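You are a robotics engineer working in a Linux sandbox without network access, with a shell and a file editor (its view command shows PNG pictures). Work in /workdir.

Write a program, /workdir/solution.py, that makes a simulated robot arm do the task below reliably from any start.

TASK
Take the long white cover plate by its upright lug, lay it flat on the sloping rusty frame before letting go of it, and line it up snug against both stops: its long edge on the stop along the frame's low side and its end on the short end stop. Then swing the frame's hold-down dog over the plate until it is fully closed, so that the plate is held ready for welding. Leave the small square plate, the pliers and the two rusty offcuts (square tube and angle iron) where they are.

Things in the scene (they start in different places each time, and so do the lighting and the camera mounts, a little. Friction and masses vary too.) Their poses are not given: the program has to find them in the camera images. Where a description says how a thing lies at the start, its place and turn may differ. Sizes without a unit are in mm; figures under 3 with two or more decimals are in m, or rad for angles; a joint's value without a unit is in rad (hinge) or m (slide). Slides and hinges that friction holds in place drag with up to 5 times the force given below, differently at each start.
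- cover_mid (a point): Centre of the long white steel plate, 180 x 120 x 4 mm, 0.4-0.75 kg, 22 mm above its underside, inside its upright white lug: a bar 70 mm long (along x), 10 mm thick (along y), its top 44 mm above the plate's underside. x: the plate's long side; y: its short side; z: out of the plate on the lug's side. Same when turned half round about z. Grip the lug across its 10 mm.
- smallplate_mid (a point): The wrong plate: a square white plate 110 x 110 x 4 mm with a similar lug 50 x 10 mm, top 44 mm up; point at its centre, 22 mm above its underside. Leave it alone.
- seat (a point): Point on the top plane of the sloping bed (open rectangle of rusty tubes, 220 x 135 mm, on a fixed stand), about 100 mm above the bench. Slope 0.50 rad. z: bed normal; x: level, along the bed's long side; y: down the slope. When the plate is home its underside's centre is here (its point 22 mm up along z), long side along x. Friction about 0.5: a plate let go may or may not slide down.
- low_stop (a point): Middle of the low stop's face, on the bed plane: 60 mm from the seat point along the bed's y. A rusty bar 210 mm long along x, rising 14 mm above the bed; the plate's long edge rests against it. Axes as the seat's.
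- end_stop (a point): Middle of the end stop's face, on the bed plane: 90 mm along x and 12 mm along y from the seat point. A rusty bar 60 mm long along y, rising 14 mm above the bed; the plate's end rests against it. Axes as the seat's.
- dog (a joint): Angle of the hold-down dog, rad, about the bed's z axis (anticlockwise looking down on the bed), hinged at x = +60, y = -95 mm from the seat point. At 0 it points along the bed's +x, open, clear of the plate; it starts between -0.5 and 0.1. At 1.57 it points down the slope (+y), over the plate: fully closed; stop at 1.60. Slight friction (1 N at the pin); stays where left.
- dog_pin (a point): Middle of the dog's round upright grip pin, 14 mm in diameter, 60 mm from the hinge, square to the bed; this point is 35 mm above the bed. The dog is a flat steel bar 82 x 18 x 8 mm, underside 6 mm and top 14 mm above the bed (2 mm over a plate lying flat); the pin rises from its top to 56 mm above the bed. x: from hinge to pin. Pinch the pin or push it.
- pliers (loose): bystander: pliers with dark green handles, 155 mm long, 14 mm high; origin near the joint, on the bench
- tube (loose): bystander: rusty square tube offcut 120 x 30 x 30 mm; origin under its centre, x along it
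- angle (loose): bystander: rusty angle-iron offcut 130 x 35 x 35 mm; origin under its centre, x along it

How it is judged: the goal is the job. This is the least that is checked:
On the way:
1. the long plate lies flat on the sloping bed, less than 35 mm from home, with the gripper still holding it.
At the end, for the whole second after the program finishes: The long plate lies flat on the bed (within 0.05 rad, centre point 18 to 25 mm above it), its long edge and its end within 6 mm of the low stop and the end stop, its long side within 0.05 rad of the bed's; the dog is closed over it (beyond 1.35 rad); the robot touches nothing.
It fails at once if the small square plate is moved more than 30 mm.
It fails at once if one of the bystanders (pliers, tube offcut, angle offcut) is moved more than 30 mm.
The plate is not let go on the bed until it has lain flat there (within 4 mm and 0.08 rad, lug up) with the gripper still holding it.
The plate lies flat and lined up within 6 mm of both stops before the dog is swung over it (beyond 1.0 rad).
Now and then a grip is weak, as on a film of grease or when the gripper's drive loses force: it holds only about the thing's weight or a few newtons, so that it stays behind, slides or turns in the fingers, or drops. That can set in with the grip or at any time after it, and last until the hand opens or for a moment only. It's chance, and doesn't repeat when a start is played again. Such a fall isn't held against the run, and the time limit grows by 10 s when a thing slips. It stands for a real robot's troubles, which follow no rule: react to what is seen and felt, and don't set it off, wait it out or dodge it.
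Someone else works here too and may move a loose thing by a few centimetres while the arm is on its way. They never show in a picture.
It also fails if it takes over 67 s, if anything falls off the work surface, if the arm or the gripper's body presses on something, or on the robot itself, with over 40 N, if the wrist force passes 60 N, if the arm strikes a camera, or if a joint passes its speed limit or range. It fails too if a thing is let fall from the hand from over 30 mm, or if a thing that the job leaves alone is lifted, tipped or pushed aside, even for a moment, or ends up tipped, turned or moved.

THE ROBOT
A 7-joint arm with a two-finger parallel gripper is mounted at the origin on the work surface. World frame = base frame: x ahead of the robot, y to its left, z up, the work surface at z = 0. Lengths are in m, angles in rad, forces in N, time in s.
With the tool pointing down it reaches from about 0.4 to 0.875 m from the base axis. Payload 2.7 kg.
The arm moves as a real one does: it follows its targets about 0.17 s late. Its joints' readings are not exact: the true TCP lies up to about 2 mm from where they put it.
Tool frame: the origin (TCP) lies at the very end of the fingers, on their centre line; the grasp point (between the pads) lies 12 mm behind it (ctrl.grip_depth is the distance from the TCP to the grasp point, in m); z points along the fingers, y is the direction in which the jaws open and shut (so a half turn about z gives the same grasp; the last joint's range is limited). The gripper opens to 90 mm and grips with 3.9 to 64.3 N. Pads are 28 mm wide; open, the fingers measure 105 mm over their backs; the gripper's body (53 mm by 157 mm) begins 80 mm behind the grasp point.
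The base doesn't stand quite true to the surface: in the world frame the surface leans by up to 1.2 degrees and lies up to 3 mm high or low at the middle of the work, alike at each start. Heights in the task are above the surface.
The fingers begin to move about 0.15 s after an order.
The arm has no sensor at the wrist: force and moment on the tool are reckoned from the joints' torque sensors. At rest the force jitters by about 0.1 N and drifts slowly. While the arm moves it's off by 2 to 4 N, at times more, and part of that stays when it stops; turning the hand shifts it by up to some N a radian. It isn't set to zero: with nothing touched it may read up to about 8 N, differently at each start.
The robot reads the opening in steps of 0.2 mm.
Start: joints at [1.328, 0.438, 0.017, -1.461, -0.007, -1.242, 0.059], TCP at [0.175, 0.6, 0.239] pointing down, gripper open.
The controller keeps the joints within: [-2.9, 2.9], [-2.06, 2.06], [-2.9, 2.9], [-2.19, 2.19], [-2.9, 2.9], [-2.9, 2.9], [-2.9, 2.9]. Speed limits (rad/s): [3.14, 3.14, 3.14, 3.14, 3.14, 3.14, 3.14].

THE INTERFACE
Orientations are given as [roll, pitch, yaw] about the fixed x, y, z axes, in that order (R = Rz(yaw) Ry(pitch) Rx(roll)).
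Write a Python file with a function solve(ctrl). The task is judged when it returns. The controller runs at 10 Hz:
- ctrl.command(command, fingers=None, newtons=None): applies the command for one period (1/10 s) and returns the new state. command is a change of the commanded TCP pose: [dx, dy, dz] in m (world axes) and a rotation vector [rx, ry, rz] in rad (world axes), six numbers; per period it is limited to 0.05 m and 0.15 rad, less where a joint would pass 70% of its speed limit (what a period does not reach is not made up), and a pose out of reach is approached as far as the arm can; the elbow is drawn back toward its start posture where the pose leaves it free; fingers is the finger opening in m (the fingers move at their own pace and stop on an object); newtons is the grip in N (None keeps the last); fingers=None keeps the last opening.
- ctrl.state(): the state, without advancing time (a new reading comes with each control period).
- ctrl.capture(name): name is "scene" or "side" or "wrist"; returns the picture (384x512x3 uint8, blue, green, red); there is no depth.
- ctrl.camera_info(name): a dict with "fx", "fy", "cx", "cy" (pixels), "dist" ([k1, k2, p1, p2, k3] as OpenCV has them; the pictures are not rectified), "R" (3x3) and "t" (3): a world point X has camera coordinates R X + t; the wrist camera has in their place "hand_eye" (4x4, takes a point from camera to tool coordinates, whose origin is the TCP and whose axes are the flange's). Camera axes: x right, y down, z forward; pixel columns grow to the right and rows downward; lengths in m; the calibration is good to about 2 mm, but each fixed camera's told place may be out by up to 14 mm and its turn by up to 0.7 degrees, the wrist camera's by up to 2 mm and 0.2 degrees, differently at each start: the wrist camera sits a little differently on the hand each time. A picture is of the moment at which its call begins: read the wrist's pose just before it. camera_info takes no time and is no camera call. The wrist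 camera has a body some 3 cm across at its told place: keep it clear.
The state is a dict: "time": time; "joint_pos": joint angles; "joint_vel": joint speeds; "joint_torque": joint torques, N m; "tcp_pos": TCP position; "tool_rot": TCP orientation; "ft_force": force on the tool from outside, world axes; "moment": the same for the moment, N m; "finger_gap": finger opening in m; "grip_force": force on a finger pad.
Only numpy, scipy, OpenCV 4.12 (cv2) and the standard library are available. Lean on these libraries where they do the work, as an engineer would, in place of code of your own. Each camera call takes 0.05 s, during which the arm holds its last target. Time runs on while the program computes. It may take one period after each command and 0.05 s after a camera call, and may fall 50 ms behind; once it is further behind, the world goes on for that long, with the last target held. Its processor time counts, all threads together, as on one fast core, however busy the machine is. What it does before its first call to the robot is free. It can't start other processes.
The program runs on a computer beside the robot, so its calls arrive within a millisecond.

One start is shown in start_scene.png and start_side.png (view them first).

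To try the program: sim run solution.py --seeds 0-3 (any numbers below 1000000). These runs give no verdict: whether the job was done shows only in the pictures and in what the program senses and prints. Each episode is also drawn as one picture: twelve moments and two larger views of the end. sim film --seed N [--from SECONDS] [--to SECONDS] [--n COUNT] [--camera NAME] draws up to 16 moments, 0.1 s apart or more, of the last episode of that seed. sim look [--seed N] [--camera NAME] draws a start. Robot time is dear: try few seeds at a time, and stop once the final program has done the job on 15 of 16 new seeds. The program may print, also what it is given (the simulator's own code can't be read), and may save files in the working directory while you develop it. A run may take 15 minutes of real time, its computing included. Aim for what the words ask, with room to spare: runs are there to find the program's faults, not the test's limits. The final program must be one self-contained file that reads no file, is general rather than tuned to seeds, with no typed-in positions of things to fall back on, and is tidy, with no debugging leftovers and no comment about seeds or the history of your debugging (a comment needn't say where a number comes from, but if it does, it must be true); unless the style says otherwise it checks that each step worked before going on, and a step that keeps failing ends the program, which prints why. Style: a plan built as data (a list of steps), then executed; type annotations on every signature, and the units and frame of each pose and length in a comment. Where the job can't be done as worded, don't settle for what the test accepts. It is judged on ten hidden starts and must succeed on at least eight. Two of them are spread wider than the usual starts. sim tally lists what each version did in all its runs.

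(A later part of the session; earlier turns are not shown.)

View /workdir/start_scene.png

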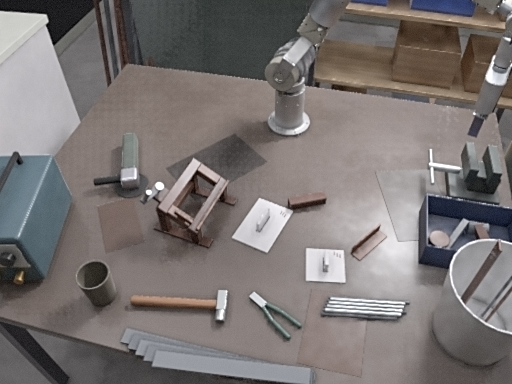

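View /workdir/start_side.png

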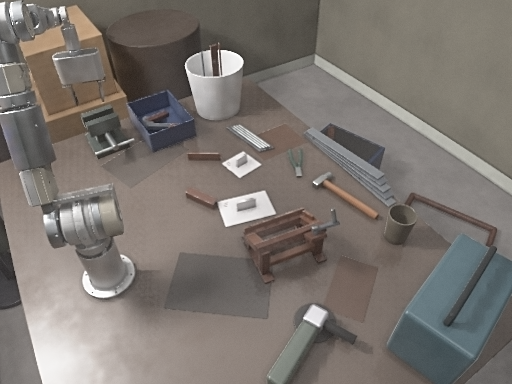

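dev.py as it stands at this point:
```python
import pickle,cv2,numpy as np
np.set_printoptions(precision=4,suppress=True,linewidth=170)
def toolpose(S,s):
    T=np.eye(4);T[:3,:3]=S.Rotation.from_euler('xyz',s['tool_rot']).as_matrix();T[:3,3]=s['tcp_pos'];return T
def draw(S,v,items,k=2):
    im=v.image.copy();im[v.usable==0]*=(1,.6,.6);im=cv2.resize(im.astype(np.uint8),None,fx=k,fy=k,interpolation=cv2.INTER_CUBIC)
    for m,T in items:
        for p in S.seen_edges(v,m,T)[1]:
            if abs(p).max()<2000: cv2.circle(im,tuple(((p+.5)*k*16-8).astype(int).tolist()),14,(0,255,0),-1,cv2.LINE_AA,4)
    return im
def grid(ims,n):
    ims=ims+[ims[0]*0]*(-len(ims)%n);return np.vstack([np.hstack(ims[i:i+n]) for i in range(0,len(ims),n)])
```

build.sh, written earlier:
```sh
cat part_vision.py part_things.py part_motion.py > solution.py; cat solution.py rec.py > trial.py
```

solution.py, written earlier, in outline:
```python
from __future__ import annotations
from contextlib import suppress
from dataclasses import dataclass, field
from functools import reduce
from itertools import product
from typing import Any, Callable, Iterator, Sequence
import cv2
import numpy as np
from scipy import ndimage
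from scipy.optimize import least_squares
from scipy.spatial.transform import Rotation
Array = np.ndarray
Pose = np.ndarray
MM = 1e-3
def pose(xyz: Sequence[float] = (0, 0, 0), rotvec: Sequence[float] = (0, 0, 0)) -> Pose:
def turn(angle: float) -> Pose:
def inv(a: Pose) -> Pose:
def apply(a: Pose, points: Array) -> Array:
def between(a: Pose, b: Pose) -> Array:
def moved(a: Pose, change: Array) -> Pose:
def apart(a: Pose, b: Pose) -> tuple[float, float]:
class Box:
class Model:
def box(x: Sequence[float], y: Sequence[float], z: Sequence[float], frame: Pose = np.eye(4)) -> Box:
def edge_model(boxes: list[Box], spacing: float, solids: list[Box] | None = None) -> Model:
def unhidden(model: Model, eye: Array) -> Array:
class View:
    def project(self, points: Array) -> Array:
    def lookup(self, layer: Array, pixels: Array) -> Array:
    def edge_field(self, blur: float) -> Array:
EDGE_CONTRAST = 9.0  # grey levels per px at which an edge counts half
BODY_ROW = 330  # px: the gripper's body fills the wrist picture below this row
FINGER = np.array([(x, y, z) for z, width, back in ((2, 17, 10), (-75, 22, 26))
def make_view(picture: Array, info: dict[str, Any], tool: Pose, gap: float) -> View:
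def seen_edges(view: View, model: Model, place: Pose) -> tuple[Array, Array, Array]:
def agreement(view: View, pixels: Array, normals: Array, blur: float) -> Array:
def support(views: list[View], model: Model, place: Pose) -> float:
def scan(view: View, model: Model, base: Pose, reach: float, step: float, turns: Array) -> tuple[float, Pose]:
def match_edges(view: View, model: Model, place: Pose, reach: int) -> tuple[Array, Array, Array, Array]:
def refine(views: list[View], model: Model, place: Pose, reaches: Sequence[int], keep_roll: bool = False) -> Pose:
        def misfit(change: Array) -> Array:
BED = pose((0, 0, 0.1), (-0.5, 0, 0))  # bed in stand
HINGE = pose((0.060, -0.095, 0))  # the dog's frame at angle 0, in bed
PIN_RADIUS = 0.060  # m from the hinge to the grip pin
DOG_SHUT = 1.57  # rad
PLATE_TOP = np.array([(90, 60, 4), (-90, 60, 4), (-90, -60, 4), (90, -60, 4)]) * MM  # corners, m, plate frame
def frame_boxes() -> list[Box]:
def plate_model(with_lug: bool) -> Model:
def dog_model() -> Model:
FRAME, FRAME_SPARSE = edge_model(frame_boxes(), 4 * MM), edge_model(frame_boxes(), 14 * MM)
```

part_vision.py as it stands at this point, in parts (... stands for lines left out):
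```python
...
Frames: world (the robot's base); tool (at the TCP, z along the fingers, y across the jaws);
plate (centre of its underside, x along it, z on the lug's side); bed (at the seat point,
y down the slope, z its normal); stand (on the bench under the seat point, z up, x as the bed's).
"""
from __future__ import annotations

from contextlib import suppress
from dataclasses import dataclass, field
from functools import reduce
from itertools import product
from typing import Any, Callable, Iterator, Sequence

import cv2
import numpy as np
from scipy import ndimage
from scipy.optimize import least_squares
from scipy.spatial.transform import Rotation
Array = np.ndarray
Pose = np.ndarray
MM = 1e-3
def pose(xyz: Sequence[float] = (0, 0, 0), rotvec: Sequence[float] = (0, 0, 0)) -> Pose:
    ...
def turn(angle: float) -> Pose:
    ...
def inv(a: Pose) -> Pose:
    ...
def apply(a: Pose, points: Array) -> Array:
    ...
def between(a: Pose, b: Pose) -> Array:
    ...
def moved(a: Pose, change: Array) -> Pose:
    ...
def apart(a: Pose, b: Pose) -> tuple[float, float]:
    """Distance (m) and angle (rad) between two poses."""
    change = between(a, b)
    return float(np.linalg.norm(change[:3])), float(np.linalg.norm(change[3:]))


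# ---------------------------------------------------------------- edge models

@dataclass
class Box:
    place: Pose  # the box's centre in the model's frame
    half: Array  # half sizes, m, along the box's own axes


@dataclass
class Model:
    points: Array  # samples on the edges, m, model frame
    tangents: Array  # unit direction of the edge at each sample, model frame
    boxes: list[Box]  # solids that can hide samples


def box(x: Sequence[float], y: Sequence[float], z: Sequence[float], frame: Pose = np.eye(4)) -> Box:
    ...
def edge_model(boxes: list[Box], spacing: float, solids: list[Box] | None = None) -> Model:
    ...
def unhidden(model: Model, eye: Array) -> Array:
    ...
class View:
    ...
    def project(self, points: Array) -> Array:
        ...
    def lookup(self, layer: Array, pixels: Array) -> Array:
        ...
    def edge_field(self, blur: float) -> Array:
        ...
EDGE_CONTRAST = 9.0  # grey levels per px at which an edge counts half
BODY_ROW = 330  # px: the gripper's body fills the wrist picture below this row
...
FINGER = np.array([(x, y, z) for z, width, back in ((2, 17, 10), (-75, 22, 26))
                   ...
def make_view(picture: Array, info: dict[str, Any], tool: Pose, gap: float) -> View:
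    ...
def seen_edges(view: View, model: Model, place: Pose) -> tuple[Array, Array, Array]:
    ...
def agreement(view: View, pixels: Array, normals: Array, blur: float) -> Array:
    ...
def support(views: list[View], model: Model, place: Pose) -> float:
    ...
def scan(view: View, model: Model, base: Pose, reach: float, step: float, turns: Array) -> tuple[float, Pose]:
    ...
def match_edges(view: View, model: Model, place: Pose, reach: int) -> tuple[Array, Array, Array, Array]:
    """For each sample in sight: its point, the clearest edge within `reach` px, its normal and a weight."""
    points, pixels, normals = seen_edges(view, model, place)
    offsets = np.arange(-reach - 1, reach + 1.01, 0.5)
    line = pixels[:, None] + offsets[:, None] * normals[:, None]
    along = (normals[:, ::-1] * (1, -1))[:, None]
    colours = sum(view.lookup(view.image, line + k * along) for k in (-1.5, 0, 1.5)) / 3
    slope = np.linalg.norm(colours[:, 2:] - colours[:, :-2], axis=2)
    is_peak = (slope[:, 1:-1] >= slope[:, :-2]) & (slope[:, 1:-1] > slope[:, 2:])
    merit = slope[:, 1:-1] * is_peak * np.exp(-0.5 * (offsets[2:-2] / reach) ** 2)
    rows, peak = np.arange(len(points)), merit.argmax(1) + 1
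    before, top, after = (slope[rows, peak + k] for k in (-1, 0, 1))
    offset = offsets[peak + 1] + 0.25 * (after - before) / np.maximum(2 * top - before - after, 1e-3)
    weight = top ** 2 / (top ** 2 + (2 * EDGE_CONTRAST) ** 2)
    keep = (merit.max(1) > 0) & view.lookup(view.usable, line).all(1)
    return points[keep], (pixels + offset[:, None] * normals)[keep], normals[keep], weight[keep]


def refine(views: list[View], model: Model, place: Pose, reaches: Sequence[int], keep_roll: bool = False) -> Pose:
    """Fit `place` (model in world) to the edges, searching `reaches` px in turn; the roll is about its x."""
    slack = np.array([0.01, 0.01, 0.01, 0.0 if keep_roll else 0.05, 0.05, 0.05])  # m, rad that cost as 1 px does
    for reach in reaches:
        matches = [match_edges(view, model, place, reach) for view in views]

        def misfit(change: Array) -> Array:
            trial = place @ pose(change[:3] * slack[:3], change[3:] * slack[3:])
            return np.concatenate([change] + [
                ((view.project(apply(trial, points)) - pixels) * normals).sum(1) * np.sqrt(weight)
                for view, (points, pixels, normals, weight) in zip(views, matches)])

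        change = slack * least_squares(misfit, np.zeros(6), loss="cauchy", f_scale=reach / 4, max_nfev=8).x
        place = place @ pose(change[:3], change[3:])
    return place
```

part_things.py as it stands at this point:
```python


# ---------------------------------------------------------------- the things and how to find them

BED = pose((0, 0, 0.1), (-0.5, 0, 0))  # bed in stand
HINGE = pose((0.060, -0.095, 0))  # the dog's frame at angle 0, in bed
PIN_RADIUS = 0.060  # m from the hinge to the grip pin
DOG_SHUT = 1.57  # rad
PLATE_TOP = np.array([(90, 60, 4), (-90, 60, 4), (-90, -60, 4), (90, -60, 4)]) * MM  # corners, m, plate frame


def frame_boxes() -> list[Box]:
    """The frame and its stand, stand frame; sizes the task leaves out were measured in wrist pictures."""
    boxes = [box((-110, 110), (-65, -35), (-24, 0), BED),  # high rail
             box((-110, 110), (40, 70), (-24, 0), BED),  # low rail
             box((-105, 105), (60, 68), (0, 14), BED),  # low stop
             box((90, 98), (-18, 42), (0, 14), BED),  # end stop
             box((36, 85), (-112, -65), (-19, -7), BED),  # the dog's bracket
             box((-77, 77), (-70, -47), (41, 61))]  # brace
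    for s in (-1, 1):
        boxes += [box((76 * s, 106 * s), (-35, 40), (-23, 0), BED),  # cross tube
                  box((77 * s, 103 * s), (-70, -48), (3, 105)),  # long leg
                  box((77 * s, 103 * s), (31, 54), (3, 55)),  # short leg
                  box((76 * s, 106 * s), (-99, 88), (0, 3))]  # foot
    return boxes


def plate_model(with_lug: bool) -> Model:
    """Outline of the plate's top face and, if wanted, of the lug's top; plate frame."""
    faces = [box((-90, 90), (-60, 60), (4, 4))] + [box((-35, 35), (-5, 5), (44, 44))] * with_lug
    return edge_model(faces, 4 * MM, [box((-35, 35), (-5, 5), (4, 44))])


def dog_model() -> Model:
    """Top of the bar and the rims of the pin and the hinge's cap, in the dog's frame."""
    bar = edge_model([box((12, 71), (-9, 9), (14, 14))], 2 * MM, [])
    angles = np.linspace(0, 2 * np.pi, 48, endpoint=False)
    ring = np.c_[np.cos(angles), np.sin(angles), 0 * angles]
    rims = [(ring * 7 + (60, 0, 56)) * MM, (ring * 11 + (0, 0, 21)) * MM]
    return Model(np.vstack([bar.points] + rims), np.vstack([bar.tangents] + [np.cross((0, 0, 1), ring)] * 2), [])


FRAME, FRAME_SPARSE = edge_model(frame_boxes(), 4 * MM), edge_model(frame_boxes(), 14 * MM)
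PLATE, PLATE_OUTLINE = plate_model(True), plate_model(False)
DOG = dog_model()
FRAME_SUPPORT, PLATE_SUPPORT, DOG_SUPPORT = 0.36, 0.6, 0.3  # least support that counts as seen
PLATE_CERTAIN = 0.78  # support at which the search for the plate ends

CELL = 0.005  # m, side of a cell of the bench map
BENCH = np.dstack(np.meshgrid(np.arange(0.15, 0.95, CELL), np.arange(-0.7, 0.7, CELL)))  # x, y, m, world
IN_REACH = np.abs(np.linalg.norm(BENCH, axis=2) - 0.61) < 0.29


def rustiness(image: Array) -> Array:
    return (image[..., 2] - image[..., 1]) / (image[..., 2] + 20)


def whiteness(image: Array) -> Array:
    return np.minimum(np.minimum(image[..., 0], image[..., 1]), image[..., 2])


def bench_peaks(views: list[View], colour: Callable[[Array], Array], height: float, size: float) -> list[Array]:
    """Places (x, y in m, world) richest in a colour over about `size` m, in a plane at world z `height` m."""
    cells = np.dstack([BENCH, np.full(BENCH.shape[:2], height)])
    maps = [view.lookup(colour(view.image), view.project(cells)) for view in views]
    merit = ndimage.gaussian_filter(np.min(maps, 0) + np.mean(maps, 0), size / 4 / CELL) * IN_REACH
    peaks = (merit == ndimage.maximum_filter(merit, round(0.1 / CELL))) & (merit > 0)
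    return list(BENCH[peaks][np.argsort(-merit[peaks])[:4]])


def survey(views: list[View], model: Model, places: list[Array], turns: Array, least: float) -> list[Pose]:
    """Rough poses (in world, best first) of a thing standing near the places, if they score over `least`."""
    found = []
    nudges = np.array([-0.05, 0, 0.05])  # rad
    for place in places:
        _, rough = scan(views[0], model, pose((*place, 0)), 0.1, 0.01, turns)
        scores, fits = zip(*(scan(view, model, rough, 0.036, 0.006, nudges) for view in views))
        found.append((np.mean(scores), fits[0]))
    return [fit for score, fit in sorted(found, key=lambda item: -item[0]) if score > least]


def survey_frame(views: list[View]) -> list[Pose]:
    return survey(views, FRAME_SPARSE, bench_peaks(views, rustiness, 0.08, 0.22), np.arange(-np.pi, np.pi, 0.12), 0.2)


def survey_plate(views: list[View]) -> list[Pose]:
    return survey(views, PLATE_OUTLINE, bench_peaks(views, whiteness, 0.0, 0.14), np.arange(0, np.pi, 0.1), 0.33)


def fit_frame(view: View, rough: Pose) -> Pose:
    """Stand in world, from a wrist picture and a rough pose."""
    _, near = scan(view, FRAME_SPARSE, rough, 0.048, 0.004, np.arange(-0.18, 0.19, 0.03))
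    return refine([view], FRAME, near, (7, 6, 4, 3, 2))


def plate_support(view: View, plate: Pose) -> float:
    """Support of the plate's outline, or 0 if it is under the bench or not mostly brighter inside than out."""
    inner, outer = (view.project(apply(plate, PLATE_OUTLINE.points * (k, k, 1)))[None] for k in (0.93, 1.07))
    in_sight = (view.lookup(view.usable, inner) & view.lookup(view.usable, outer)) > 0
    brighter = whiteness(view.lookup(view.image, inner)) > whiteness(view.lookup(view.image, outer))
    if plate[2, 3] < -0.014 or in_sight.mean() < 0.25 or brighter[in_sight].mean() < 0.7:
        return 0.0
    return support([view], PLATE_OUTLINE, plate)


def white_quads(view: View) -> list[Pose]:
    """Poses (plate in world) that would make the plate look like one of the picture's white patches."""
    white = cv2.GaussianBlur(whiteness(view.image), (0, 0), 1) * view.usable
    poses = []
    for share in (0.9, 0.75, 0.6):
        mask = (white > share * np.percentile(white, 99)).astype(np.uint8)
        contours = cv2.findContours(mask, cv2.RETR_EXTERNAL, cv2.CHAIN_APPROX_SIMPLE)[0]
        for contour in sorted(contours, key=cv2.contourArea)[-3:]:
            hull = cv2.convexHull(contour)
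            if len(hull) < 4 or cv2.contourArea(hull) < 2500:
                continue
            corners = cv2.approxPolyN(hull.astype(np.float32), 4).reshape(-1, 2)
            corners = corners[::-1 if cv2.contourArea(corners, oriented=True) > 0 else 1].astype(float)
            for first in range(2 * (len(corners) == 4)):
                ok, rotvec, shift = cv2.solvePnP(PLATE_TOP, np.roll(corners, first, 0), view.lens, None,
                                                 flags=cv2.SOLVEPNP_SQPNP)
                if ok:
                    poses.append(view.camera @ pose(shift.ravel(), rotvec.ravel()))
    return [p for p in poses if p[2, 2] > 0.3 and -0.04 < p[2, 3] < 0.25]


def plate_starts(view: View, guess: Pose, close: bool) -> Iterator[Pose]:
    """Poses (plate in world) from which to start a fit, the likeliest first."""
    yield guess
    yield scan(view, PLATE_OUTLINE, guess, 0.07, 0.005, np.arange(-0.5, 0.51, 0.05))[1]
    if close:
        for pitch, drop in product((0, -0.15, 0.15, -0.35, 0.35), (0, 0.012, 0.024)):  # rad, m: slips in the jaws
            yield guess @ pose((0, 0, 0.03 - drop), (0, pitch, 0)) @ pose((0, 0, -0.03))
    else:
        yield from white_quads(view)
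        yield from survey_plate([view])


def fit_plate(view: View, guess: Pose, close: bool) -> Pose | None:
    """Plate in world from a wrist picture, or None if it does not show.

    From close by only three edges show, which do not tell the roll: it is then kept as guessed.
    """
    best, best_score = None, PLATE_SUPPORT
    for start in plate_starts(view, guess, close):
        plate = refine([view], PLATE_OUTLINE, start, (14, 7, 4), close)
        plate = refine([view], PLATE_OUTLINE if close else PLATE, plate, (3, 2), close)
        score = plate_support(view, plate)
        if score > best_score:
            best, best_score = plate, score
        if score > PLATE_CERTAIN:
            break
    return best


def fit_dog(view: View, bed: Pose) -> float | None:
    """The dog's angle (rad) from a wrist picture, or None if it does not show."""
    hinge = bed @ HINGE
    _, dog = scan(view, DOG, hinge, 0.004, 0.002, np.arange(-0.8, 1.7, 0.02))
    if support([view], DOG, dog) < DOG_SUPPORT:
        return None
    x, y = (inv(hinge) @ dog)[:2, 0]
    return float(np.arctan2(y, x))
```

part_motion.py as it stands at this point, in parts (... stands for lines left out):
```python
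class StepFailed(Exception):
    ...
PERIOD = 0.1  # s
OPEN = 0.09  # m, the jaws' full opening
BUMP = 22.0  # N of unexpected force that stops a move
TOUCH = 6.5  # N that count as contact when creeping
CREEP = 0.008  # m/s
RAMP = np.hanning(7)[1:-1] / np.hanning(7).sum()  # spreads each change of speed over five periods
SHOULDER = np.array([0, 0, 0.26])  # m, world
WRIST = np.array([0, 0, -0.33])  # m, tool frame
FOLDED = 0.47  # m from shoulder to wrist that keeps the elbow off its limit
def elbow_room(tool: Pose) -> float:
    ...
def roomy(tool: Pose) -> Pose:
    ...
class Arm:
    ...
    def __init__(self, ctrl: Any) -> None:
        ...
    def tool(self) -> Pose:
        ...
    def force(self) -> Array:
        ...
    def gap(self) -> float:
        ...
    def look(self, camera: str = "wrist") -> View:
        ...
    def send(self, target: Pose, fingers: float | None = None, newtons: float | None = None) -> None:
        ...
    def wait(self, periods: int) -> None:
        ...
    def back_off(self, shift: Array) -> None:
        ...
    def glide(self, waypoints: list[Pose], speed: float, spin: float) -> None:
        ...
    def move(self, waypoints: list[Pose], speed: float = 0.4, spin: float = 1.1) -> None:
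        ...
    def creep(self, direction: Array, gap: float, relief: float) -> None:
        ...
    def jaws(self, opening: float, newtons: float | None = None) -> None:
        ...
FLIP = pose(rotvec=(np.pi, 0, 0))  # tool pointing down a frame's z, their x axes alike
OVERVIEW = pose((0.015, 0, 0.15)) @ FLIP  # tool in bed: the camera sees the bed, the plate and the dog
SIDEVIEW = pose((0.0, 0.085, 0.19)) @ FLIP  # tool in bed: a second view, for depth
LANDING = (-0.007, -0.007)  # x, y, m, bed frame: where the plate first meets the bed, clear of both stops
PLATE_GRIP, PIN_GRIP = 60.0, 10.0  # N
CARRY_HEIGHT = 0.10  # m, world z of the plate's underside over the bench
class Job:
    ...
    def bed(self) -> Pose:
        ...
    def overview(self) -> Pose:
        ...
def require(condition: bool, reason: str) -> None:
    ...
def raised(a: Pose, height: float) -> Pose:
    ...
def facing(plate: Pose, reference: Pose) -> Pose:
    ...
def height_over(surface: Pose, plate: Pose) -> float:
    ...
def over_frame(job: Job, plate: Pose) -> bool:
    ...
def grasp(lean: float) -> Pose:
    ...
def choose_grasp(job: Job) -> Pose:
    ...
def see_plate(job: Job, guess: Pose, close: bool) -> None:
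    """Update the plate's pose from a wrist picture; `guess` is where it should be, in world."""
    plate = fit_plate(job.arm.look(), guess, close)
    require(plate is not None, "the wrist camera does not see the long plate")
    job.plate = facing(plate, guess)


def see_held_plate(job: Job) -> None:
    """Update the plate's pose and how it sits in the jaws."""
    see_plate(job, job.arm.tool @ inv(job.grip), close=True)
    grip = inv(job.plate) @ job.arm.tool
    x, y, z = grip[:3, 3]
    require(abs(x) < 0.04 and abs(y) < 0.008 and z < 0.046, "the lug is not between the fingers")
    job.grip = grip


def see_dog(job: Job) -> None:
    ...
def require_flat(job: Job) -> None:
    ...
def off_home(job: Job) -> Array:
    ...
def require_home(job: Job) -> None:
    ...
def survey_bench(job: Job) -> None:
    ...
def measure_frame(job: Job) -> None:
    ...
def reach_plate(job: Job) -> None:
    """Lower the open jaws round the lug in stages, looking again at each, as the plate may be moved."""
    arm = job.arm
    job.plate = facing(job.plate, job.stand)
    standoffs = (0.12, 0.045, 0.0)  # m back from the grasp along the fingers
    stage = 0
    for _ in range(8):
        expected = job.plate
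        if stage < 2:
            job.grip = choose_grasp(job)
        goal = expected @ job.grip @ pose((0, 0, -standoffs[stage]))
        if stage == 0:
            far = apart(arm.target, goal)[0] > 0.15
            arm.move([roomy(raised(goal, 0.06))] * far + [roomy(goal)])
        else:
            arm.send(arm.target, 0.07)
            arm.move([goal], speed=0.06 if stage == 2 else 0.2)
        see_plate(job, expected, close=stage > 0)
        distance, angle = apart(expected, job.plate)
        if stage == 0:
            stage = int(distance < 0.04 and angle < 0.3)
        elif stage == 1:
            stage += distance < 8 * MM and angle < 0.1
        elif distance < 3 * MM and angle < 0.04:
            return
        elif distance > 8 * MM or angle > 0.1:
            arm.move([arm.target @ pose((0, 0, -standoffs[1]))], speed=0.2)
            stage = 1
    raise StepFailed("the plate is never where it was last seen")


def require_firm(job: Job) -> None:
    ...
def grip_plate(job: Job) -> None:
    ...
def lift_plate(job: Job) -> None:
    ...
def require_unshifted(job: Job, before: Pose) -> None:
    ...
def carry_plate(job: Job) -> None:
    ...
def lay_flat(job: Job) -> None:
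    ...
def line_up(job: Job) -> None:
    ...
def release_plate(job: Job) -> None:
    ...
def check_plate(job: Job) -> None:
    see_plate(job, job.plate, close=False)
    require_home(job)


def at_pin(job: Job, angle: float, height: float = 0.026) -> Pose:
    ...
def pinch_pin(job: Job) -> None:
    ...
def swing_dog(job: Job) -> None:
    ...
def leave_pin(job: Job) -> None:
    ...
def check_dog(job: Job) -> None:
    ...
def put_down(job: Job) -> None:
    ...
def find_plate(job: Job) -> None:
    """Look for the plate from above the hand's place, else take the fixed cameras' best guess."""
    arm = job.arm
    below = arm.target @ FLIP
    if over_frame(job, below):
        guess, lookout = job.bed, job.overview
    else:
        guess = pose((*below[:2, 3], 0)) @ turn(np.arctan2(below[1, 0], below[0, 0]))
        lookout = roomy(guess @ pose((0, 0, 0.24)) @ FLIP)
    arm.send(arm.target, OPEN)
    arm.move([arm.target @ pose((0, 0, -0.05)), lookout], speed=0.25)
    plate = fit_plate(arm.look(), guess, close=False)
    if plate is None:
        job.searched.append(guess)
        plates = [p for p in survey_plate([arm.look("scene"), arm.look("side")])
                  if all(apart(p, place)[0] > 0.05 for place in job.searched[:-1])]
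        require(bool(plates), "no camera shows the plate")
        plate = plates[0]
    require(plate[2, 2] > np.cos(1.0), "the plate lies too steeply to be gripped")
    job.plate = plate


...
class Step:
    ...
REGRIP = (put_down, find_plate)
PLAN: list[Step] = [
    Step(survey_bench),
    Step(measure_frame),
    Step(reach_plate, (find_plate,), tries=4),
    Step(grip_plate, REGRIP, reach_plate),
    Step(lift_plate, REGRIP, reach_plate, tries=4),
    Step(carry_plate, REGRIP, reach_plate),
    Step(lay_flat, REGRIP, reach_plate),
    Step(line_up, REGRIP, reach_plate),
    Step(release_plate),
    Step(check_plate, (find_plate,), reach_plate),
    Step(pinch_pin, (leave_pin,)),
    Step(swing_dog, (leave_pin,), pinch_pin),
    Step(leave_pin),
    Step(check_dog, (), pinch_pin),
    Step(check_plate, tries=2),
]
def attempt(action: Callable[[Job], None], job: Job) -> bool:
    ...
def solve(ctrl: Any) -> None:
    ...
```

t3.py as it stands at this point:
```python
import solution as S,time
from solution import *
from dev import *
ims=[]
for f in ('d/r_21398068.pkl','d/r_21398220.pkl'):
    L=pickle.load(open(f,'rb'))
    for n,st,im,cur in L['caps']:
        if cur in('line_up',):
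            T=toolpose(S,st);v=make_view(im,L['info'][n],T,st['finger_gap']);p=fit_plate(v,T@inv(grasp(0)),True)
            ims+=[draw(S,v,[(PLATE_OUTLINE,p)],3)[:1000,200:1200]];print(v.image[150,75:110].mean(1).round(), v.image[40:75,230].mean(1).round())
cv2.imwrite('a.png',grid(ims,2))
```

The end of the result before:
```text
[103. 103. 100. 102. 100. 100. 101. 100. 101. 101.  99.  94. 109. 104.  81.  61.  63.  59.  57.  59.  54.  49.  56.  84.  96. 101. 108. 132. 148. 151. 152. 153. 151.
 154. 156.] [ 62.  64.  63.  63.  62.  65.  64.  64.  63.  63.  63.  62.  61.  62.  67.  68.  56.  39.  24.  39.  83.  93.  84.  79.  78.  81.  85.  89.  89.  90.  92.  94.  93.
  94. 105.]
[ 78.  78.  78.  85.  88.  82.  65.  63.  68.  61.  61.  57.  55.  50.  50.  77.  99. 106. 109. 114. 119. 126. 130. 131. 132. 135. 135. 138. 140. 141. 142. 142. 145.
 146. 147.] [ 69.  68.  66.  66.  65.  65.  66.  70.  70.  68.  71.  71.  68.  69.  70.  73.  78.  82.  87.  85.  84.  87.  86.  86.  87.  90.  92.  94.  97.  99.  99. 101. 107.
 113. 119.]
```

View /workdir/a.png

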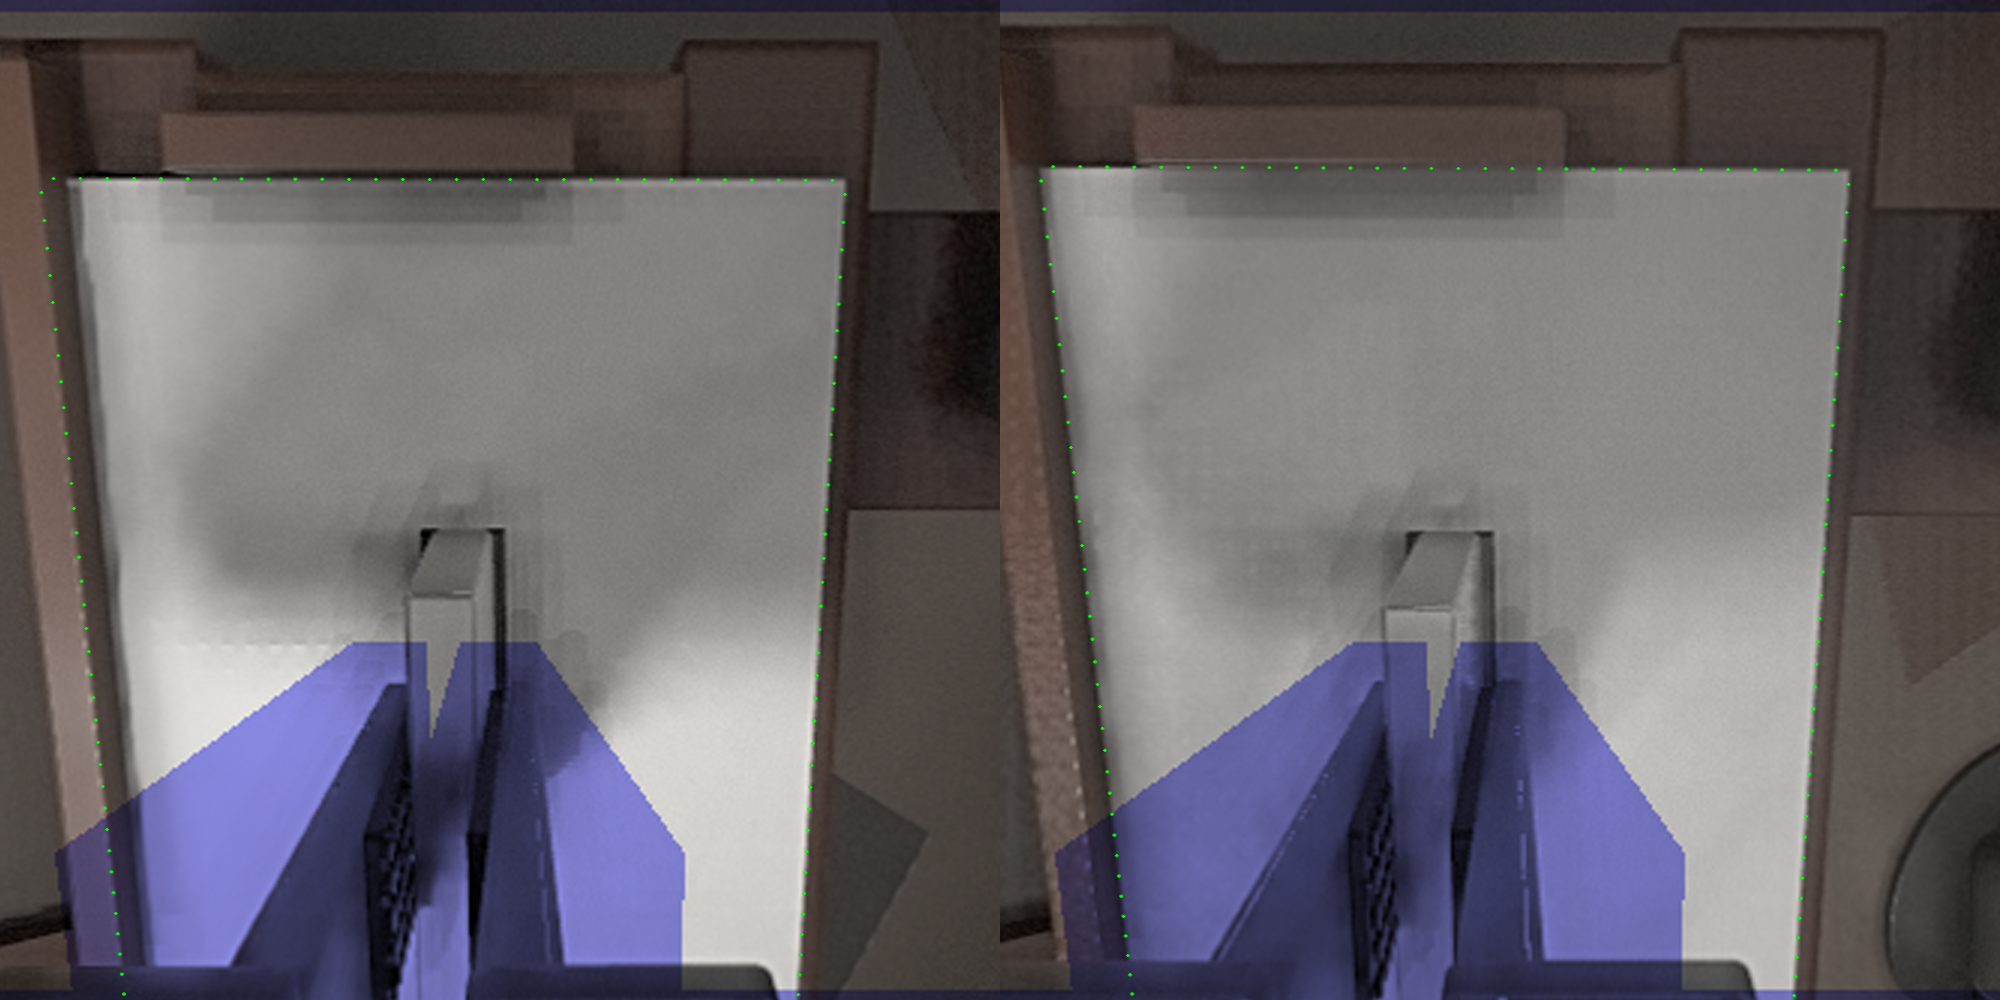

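```bash
cd /workdir; cat > ed.py <<'E'
import re
def sub(s,a,b):
    assert s.count(a)==1,(s.count(a),a); return s.replace(a,b)
class F:
    def __init__(s,n): s.n=n; s.s=open(n).read()
    def __enter__(s): return s
    def __exit__(s,e,*a):
        if e is None: open(s.n,'w').write(s.s)
    def sub(s,a,b): s.s=sub(s.s,a,b)
    def func(s,name,new,ind=''):
        m=re.search(r'^'+ind+r'def '+name+r'\(.*?(?='+(r'\n\n    \S|' if ind else '')+r'\n\n\n|\Z)',s.s,re.S|re.M); assert m,name
        s.s=s.s[:m.start()]+new.strip('\n')+s.s[m.end():]
E
python3 - <<'E'
from ed import F
with F('part_vision.py') as f:
    f.sub("can hide samples\n","can hide samples\n    bright: bool = False  # True: an outline round the origin, brighter inside than outside\n")
    f.sub("""    slope = np.linalg.norm(colours[:, 2:] - colours[:, :-2], axis=2)
""","""    rise = colours[:, 2:] - colours[:, :-2]
    slope = np.linalg.norm(rise, axis=2)
    if model.bright:
        inward = ((view.project(place[:3, 3]) - pixels) * normals).sum(1)
        slope *= rise.sum(2) * inward[:, None] > 0
""")
    f.sub("reaches: Sequence[int], keep_roll: bool = False)","reaches: Sequence[int], fixed: Sequence[int] = ())")
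    f.sub('''searching `reaches` px in turn; the roll is about its x."""
    slack = np.array([0.01, 0.01, 0.01, 0.0 if keep_roll else 0.05, 0.05, 0.05])  # m, rad that cost as 1 px does
''','''searching `reaches` px in turn.

    `fixed` lists the freedoms to keep: 0 to 2 along the model's x, y, z, 3 to 5 about them.
    """
    slack = np.array([0.01, 0.01, 0.01, 0.05, 0.05, 0.05])  # m and rad that cost as much as 1 px
    slack[list(fixed)] = 0
''')
with F('part_things.py') as f:
    f.sub("    return edge_model(faces, 4 * MM, [box((-35, 35), (-5, 5), (4, 44))])","    return replace(edge_model(faces, 4 * MM, [box((-35, 35), (-5, 5), (4, 44))]), bright=not with_lug)")
    f.sub("# support at which the search for the plate ends\n","""# support at which the search for the plate ends
# Freedoms of the plate that a fit keeps as guessed.
WHOLE = ()  # all of the plate is in the picture
CLOSE = (3,)  # only three edges show, and they do not tell the roll
HELD = (1, 3, 5)  # the jaws leave only the freedoms in the lug's plane
""")
    f.func('plate_starts','''
def plate_starts(view: View, guess: Pose, fixed: Sequence[int]) -> Iterator[Pose]:
    """Poses (plate in world) from which to start a fit, the likeliest first."""
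    yield guess
    if fixed == HELD:
        for pitch, drop, slide in product((0, -0.15, 0.15, -0.35, 0.35), (0, 0.02), (0, -0.015, 0.015)):  # rad, m, m
            yield guess @ pose((slide, 0, 0.03 - drop), (0, pitch, 0)) @ pose((0, 0, -0.03))
    else:
        yield scan(view, PLATE_OUTLINE, guess, 0.07, 0.005, np.arange(-0.5, 0.51, 0.05))[1]
    if fixed == WHOLE:
        yield from white_quads(view)
        yield from survey_plate([view])
''')
    f.func('fit_plate','''
def fit_plate(view: View, guess: Pose, fixed: Sequence[int]) -> Pose | None:
    """Plate in world from a wrist picture, or None if it does not show."""
    best, best_score = None, PLATE_SUPPORT
    for start in plate_starts(view, guess, fixed):
        plate = refine([view], PLATE_OUTLINE, start, (14, 7, 4), fixed)
        plate = refine([view], PLATE if fixed == WHOLE else PLATE_OUTLINE, plate, (3, 2), fixed)
        score = plate_support(view, plate)
        if score > best_score:
            best, best_score = plate, score
        if score > PLATE_CERTAIN:
            break
    return best
''')
with F('part_vision.py') as f: f.sub("dataclass, field","dataclass, field, replace")
with F('part_motion.py') as f:
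    f.sub("guess: Pose, close: bool)","guess: Pose, fixed: Sequence[int])")
    f.sub("job.arm.look(), guess, close)","job.arm.look(), guess, fixed)")
    f.sub("inv(job.grip), close=True)","inv(job.grip), HELD if job.arm.holding else CLOSE)")
    f.sub("close=stage > 0","CLOSE if stage else WHOLE")
    f.s=f.s.replace("close=False","WHOLE")
E
sh build.sh; sed -i 's/grasp(0)),True)/grasp(0)),CLOSE)/' t3.py; sed -i 's/^ *ims+=.*/            print(between(grasp(0),inv(p)@T)*1e3,plate_support(v,p))/;/imwrite/d' t3.py; python3 t3.py; sim run trial.py --seeds 124,136,118,125
```

```text
[  0.2036   3.1298   8.0099   0.0347 -20.4405   1.5234] 0.8893587692924168
[-0.487   1.07    0.221   0.0074  7.1691  3.3778] 0.8362189492026528
seed 124: ran (40.66 s, 1.96 s of it while the program computed)
  peaks (forces smoothed over 0.04 s; joint_speed as a share of its limit): {'wrist_N': 19.43, 'joint_speed': 0.36}
  printed:
      10.7 grip_plate inbed [81.2, 445.8, 129.0, 475.3, 180.2, -727.4] grip [-3, 2, 2, 0, 147, -4] gf 60
      13.2 lift_plate inbed [80.3, 395.7, 218.1, 478.2, 182.9, -726.5] grip [-3, 2, 2, 0, 142, -4] gf 60
      16.1 carry_plate inbed [-6.2, -7.7, 41.8, 0.3, -6.2, -1.5] grip [-3, 2, 2, 0, 145, -4] gf 60
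      18.9 lay_flat inbed [-6.8, -7.2, 0.1, -0.5, 1.4, 0.1] grip [-3, 2, 2, 0, 143, -4] gf 60
      23.8 line_up inbed [-0.1, 1.4, -0.2, 0.9, 9.6, -0.5] grip [-3, 2, 2, 0, 139, -4] gf 60
      26.6 check_plate inbed [-0.1, 0.0, -0.9, 1.6, 0.7, -0.9] grip [-3, 2, 2, 0, 139, -4] gf 0
      30.4 pinch_pin dog -0.26
      39.3 check_dog dog 1.60
      39.3 check_plate inbed [-0.1, -0.1, -0.8, 2.7, 1.5, -0.3] grip [-3, 2, 2, 0, 139, -4] gf 0
    Done: the plate is home and the dog is shut at 1.60 rad.
    d/r_21441713.pkl
seed 136: ran (39.81 s, 1.71 s of it while the program computed)
  peaks (forces smoothed over 0.04 s; joint_speed as a share of its limit): {'wrist_N': 20.17, 'joint_speed': 0.36}; upsets: ['cover was moved 29 mm at 5.5 s']
  printed:
      10.1 grip_plate inbed [30.7, 213.5, 0.3, 472.0, 206.4, -848.3] grip [-4, 0, 3, 0, 197, 1] gf 60
      12.6 lift_plate inbed [30.0, 164.6, 83.3, 473.7, 211.8, -846.4] grip [-5, 0, 9, 0, 189, 1] gf 60
      15.3 carry_plate inbed [-5.8, -7.0, 42.1, 1.2, -6.4, -0.8] grip [-5, 0, 9, 0, 192, 1] gf 60
      18.2 lay_flat inbed [-6.0, -6.8, -0.2, -1.0, -2.0, 3.8] grip [-6, 0, 9, 0, 190, 1] gf 60
      22.9 line_up inbed [28.2, 1.1, -0.7, 1.7, -3.1, -1.9] grip [-34, 0, 9, 0, 197, 1] gf 60
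      25.2 check_plate inbed [-0.1, 0.1, -1.0, 2.0, -5.7, -0.5] grip [-34, 0, 9, 0, 197, 1] gf 0
      29.2 pinch_pin dog -0.42
      38.4 check_dog dog 1.60
      38.4 check_plate inbed [0.0, 0.0, -0.8, 0.7, -6.5, -0.8] grip [-34, 0, 9, 0, 197, 1] gf 0
    Done: the plate is home and the dog is shut at 1.60 rad.
    d/r_21441612.pkl
seed 118: ran (41.49 s, 2.09 s of it while the program computed)
  peaks (forces smoothed over 0.04 s; joint_speed as a share of its limit): {'wrist_N': 13.55, 'joint_speed': 0.36}; upsets: ['cover was moved 15 mm at 6.3 s']
  printed:
      10.9 grip_plate inbed [94.0, 501.6, 152.3, 435.3, -238.6, 942.1] grip [-2, 1, 3, 0, 144, 3] gf 60
      13.4 lift_plate inbed [93.3, 451.8, 242.4, 435.1, -239.1, 941.2] grip [-2, 1, 3, 0, 145, 3] gf 60
      16.5 carry_plate inbed [-7.1, -7.5, 42.1, 7.5, 1.4, -7.9] grip [-2, 1, 3, 0, 141, 3] gf 60
      19.3 lay_flat inbed [-7.0, -6.7, 0.8, -0.4, 33.8, 0.6] grip [-2, 1, 2, 0, 106, 3] gf 60
      24.0 line_up inbed [-0.4, 1.8, 0.4, -0.1, 29.4, -0.0] grip [-2, 1, 3, 0, 116, 3] gf 60
      27.0 check_plate inbed [0.1, 0.2, -0.7, -29.1, -1.4, -0.3] grip [-2, 1, 3, 0, 116, 3] gf 0
      30.9 pinch_pin dog -0.34
      40.1 check_dog dog 1.60
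      40.1 check_plate inbed [0.1, 0.2, -0.9, -26.9, 1.4, 0.1] grip [-2, 1, 3, 0, 116, 3] gf 0
    Done: the plate is home and the dog is shut at 1.60 rad.
    d/r_21441645.pkl
seed 125: ran (41.96 s, 1.36 s of it while the program computed)
  peaks (forces smoothed over 0.04 s; joint_speed as a share of its limit): {'wrist_N': 16.48, 'joint_speed': 0.35}; upsets: ['cover was moved 32 mm at 6.5 s']
  printed:
      11.2 grip_plate inbed [94.8, 615.8, 215.7, 454.5, 221.4, -909.0] grip [0, 2, -1, 0, -5, 1] gf 60
      13.7 lift_plate inbed [93.9, 566.0, 305.8, 457.6, 226.0, -907.9] grip [0, 2, 0, 0, -10, 1] gf 60
      17.6 carry_plate inbed [-6.1, -7.1, 42.2, 1.5, -7.5, -0.9] grip [0, 2, -1, 0, -6, 1] gf 60
      20.4 lay_flat inbed [-7.1, -5.8, 0.1, 1.1, 1.0, 2.0] grip [0, 2, -1, 0, -9, 1] gf 60
      25.1 line_up inbed [0.8, 1.1, -0.1, 0.0, 5.1, 0.9] grip [0, 2, 0, 0, -13, 1] gf 60
      27.4 check_plate inbed [0.2, 0.0, -1.0, -15.4, -0.8, 0.2] grip [0, 2, 0, 0, -13, 1] gf 0
      31.2 pinch_pin dog -0.46
      40.6 check_dog dog 1.60
      40.6 check_plate inbed [0.1, -0.1, -1.1, -4.6, -0.3, 0.5] grip [0, 2, 0, 0, -13, 1] gf 0
    Done: the plate is home and the dog is shut at 1.60 rad.
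    d/r_21441669.pkl
seed 118 drawn, picture: /workdir/pics/film_10_118.png
seed 124 drawn, picture: /workdir/pics/film_10_124.png
seed 125 drawn, picture: /workdir/pics/film_10_125.png
seed 136 drawn, picture: /workdir/pics/film_10_136.png
4 run
```

```bash
cd /workdir; cat > t4.py <<'E'
import solution as S,time,sys
from solution import *
from dev import *
ims=[]
for f,name in (('21441612','line_up'),('21441645','lay_flat'),('21441645','check_plate'),('21441669','check_plate')):
    L=pickle.load(open(f'd/r_{f}.pkl','rb'))
    step=[s for s in L['steps'] if s[0]==name][0]
    n,st,im,cur=[c for c in L['caps'] if c[3]==name and c[1]['time']<=step[2]+.01][-1]
    v=make_view(im,L['info'][n],toolpose(S,st),st['finger_gap']);print(plate_support(v,step[4]))
    ims+=[draw(S,v,[(PLATE,step[4])],3)[:1000,200:1200]]
cv2.imwrite('a.png',grid(ims,2))
E
python3 t4.py
```

View /workdir/a.png

```text
0.7892635395000507
0.7939854885669465
0.8979475911458333
0.9019357299804688
```

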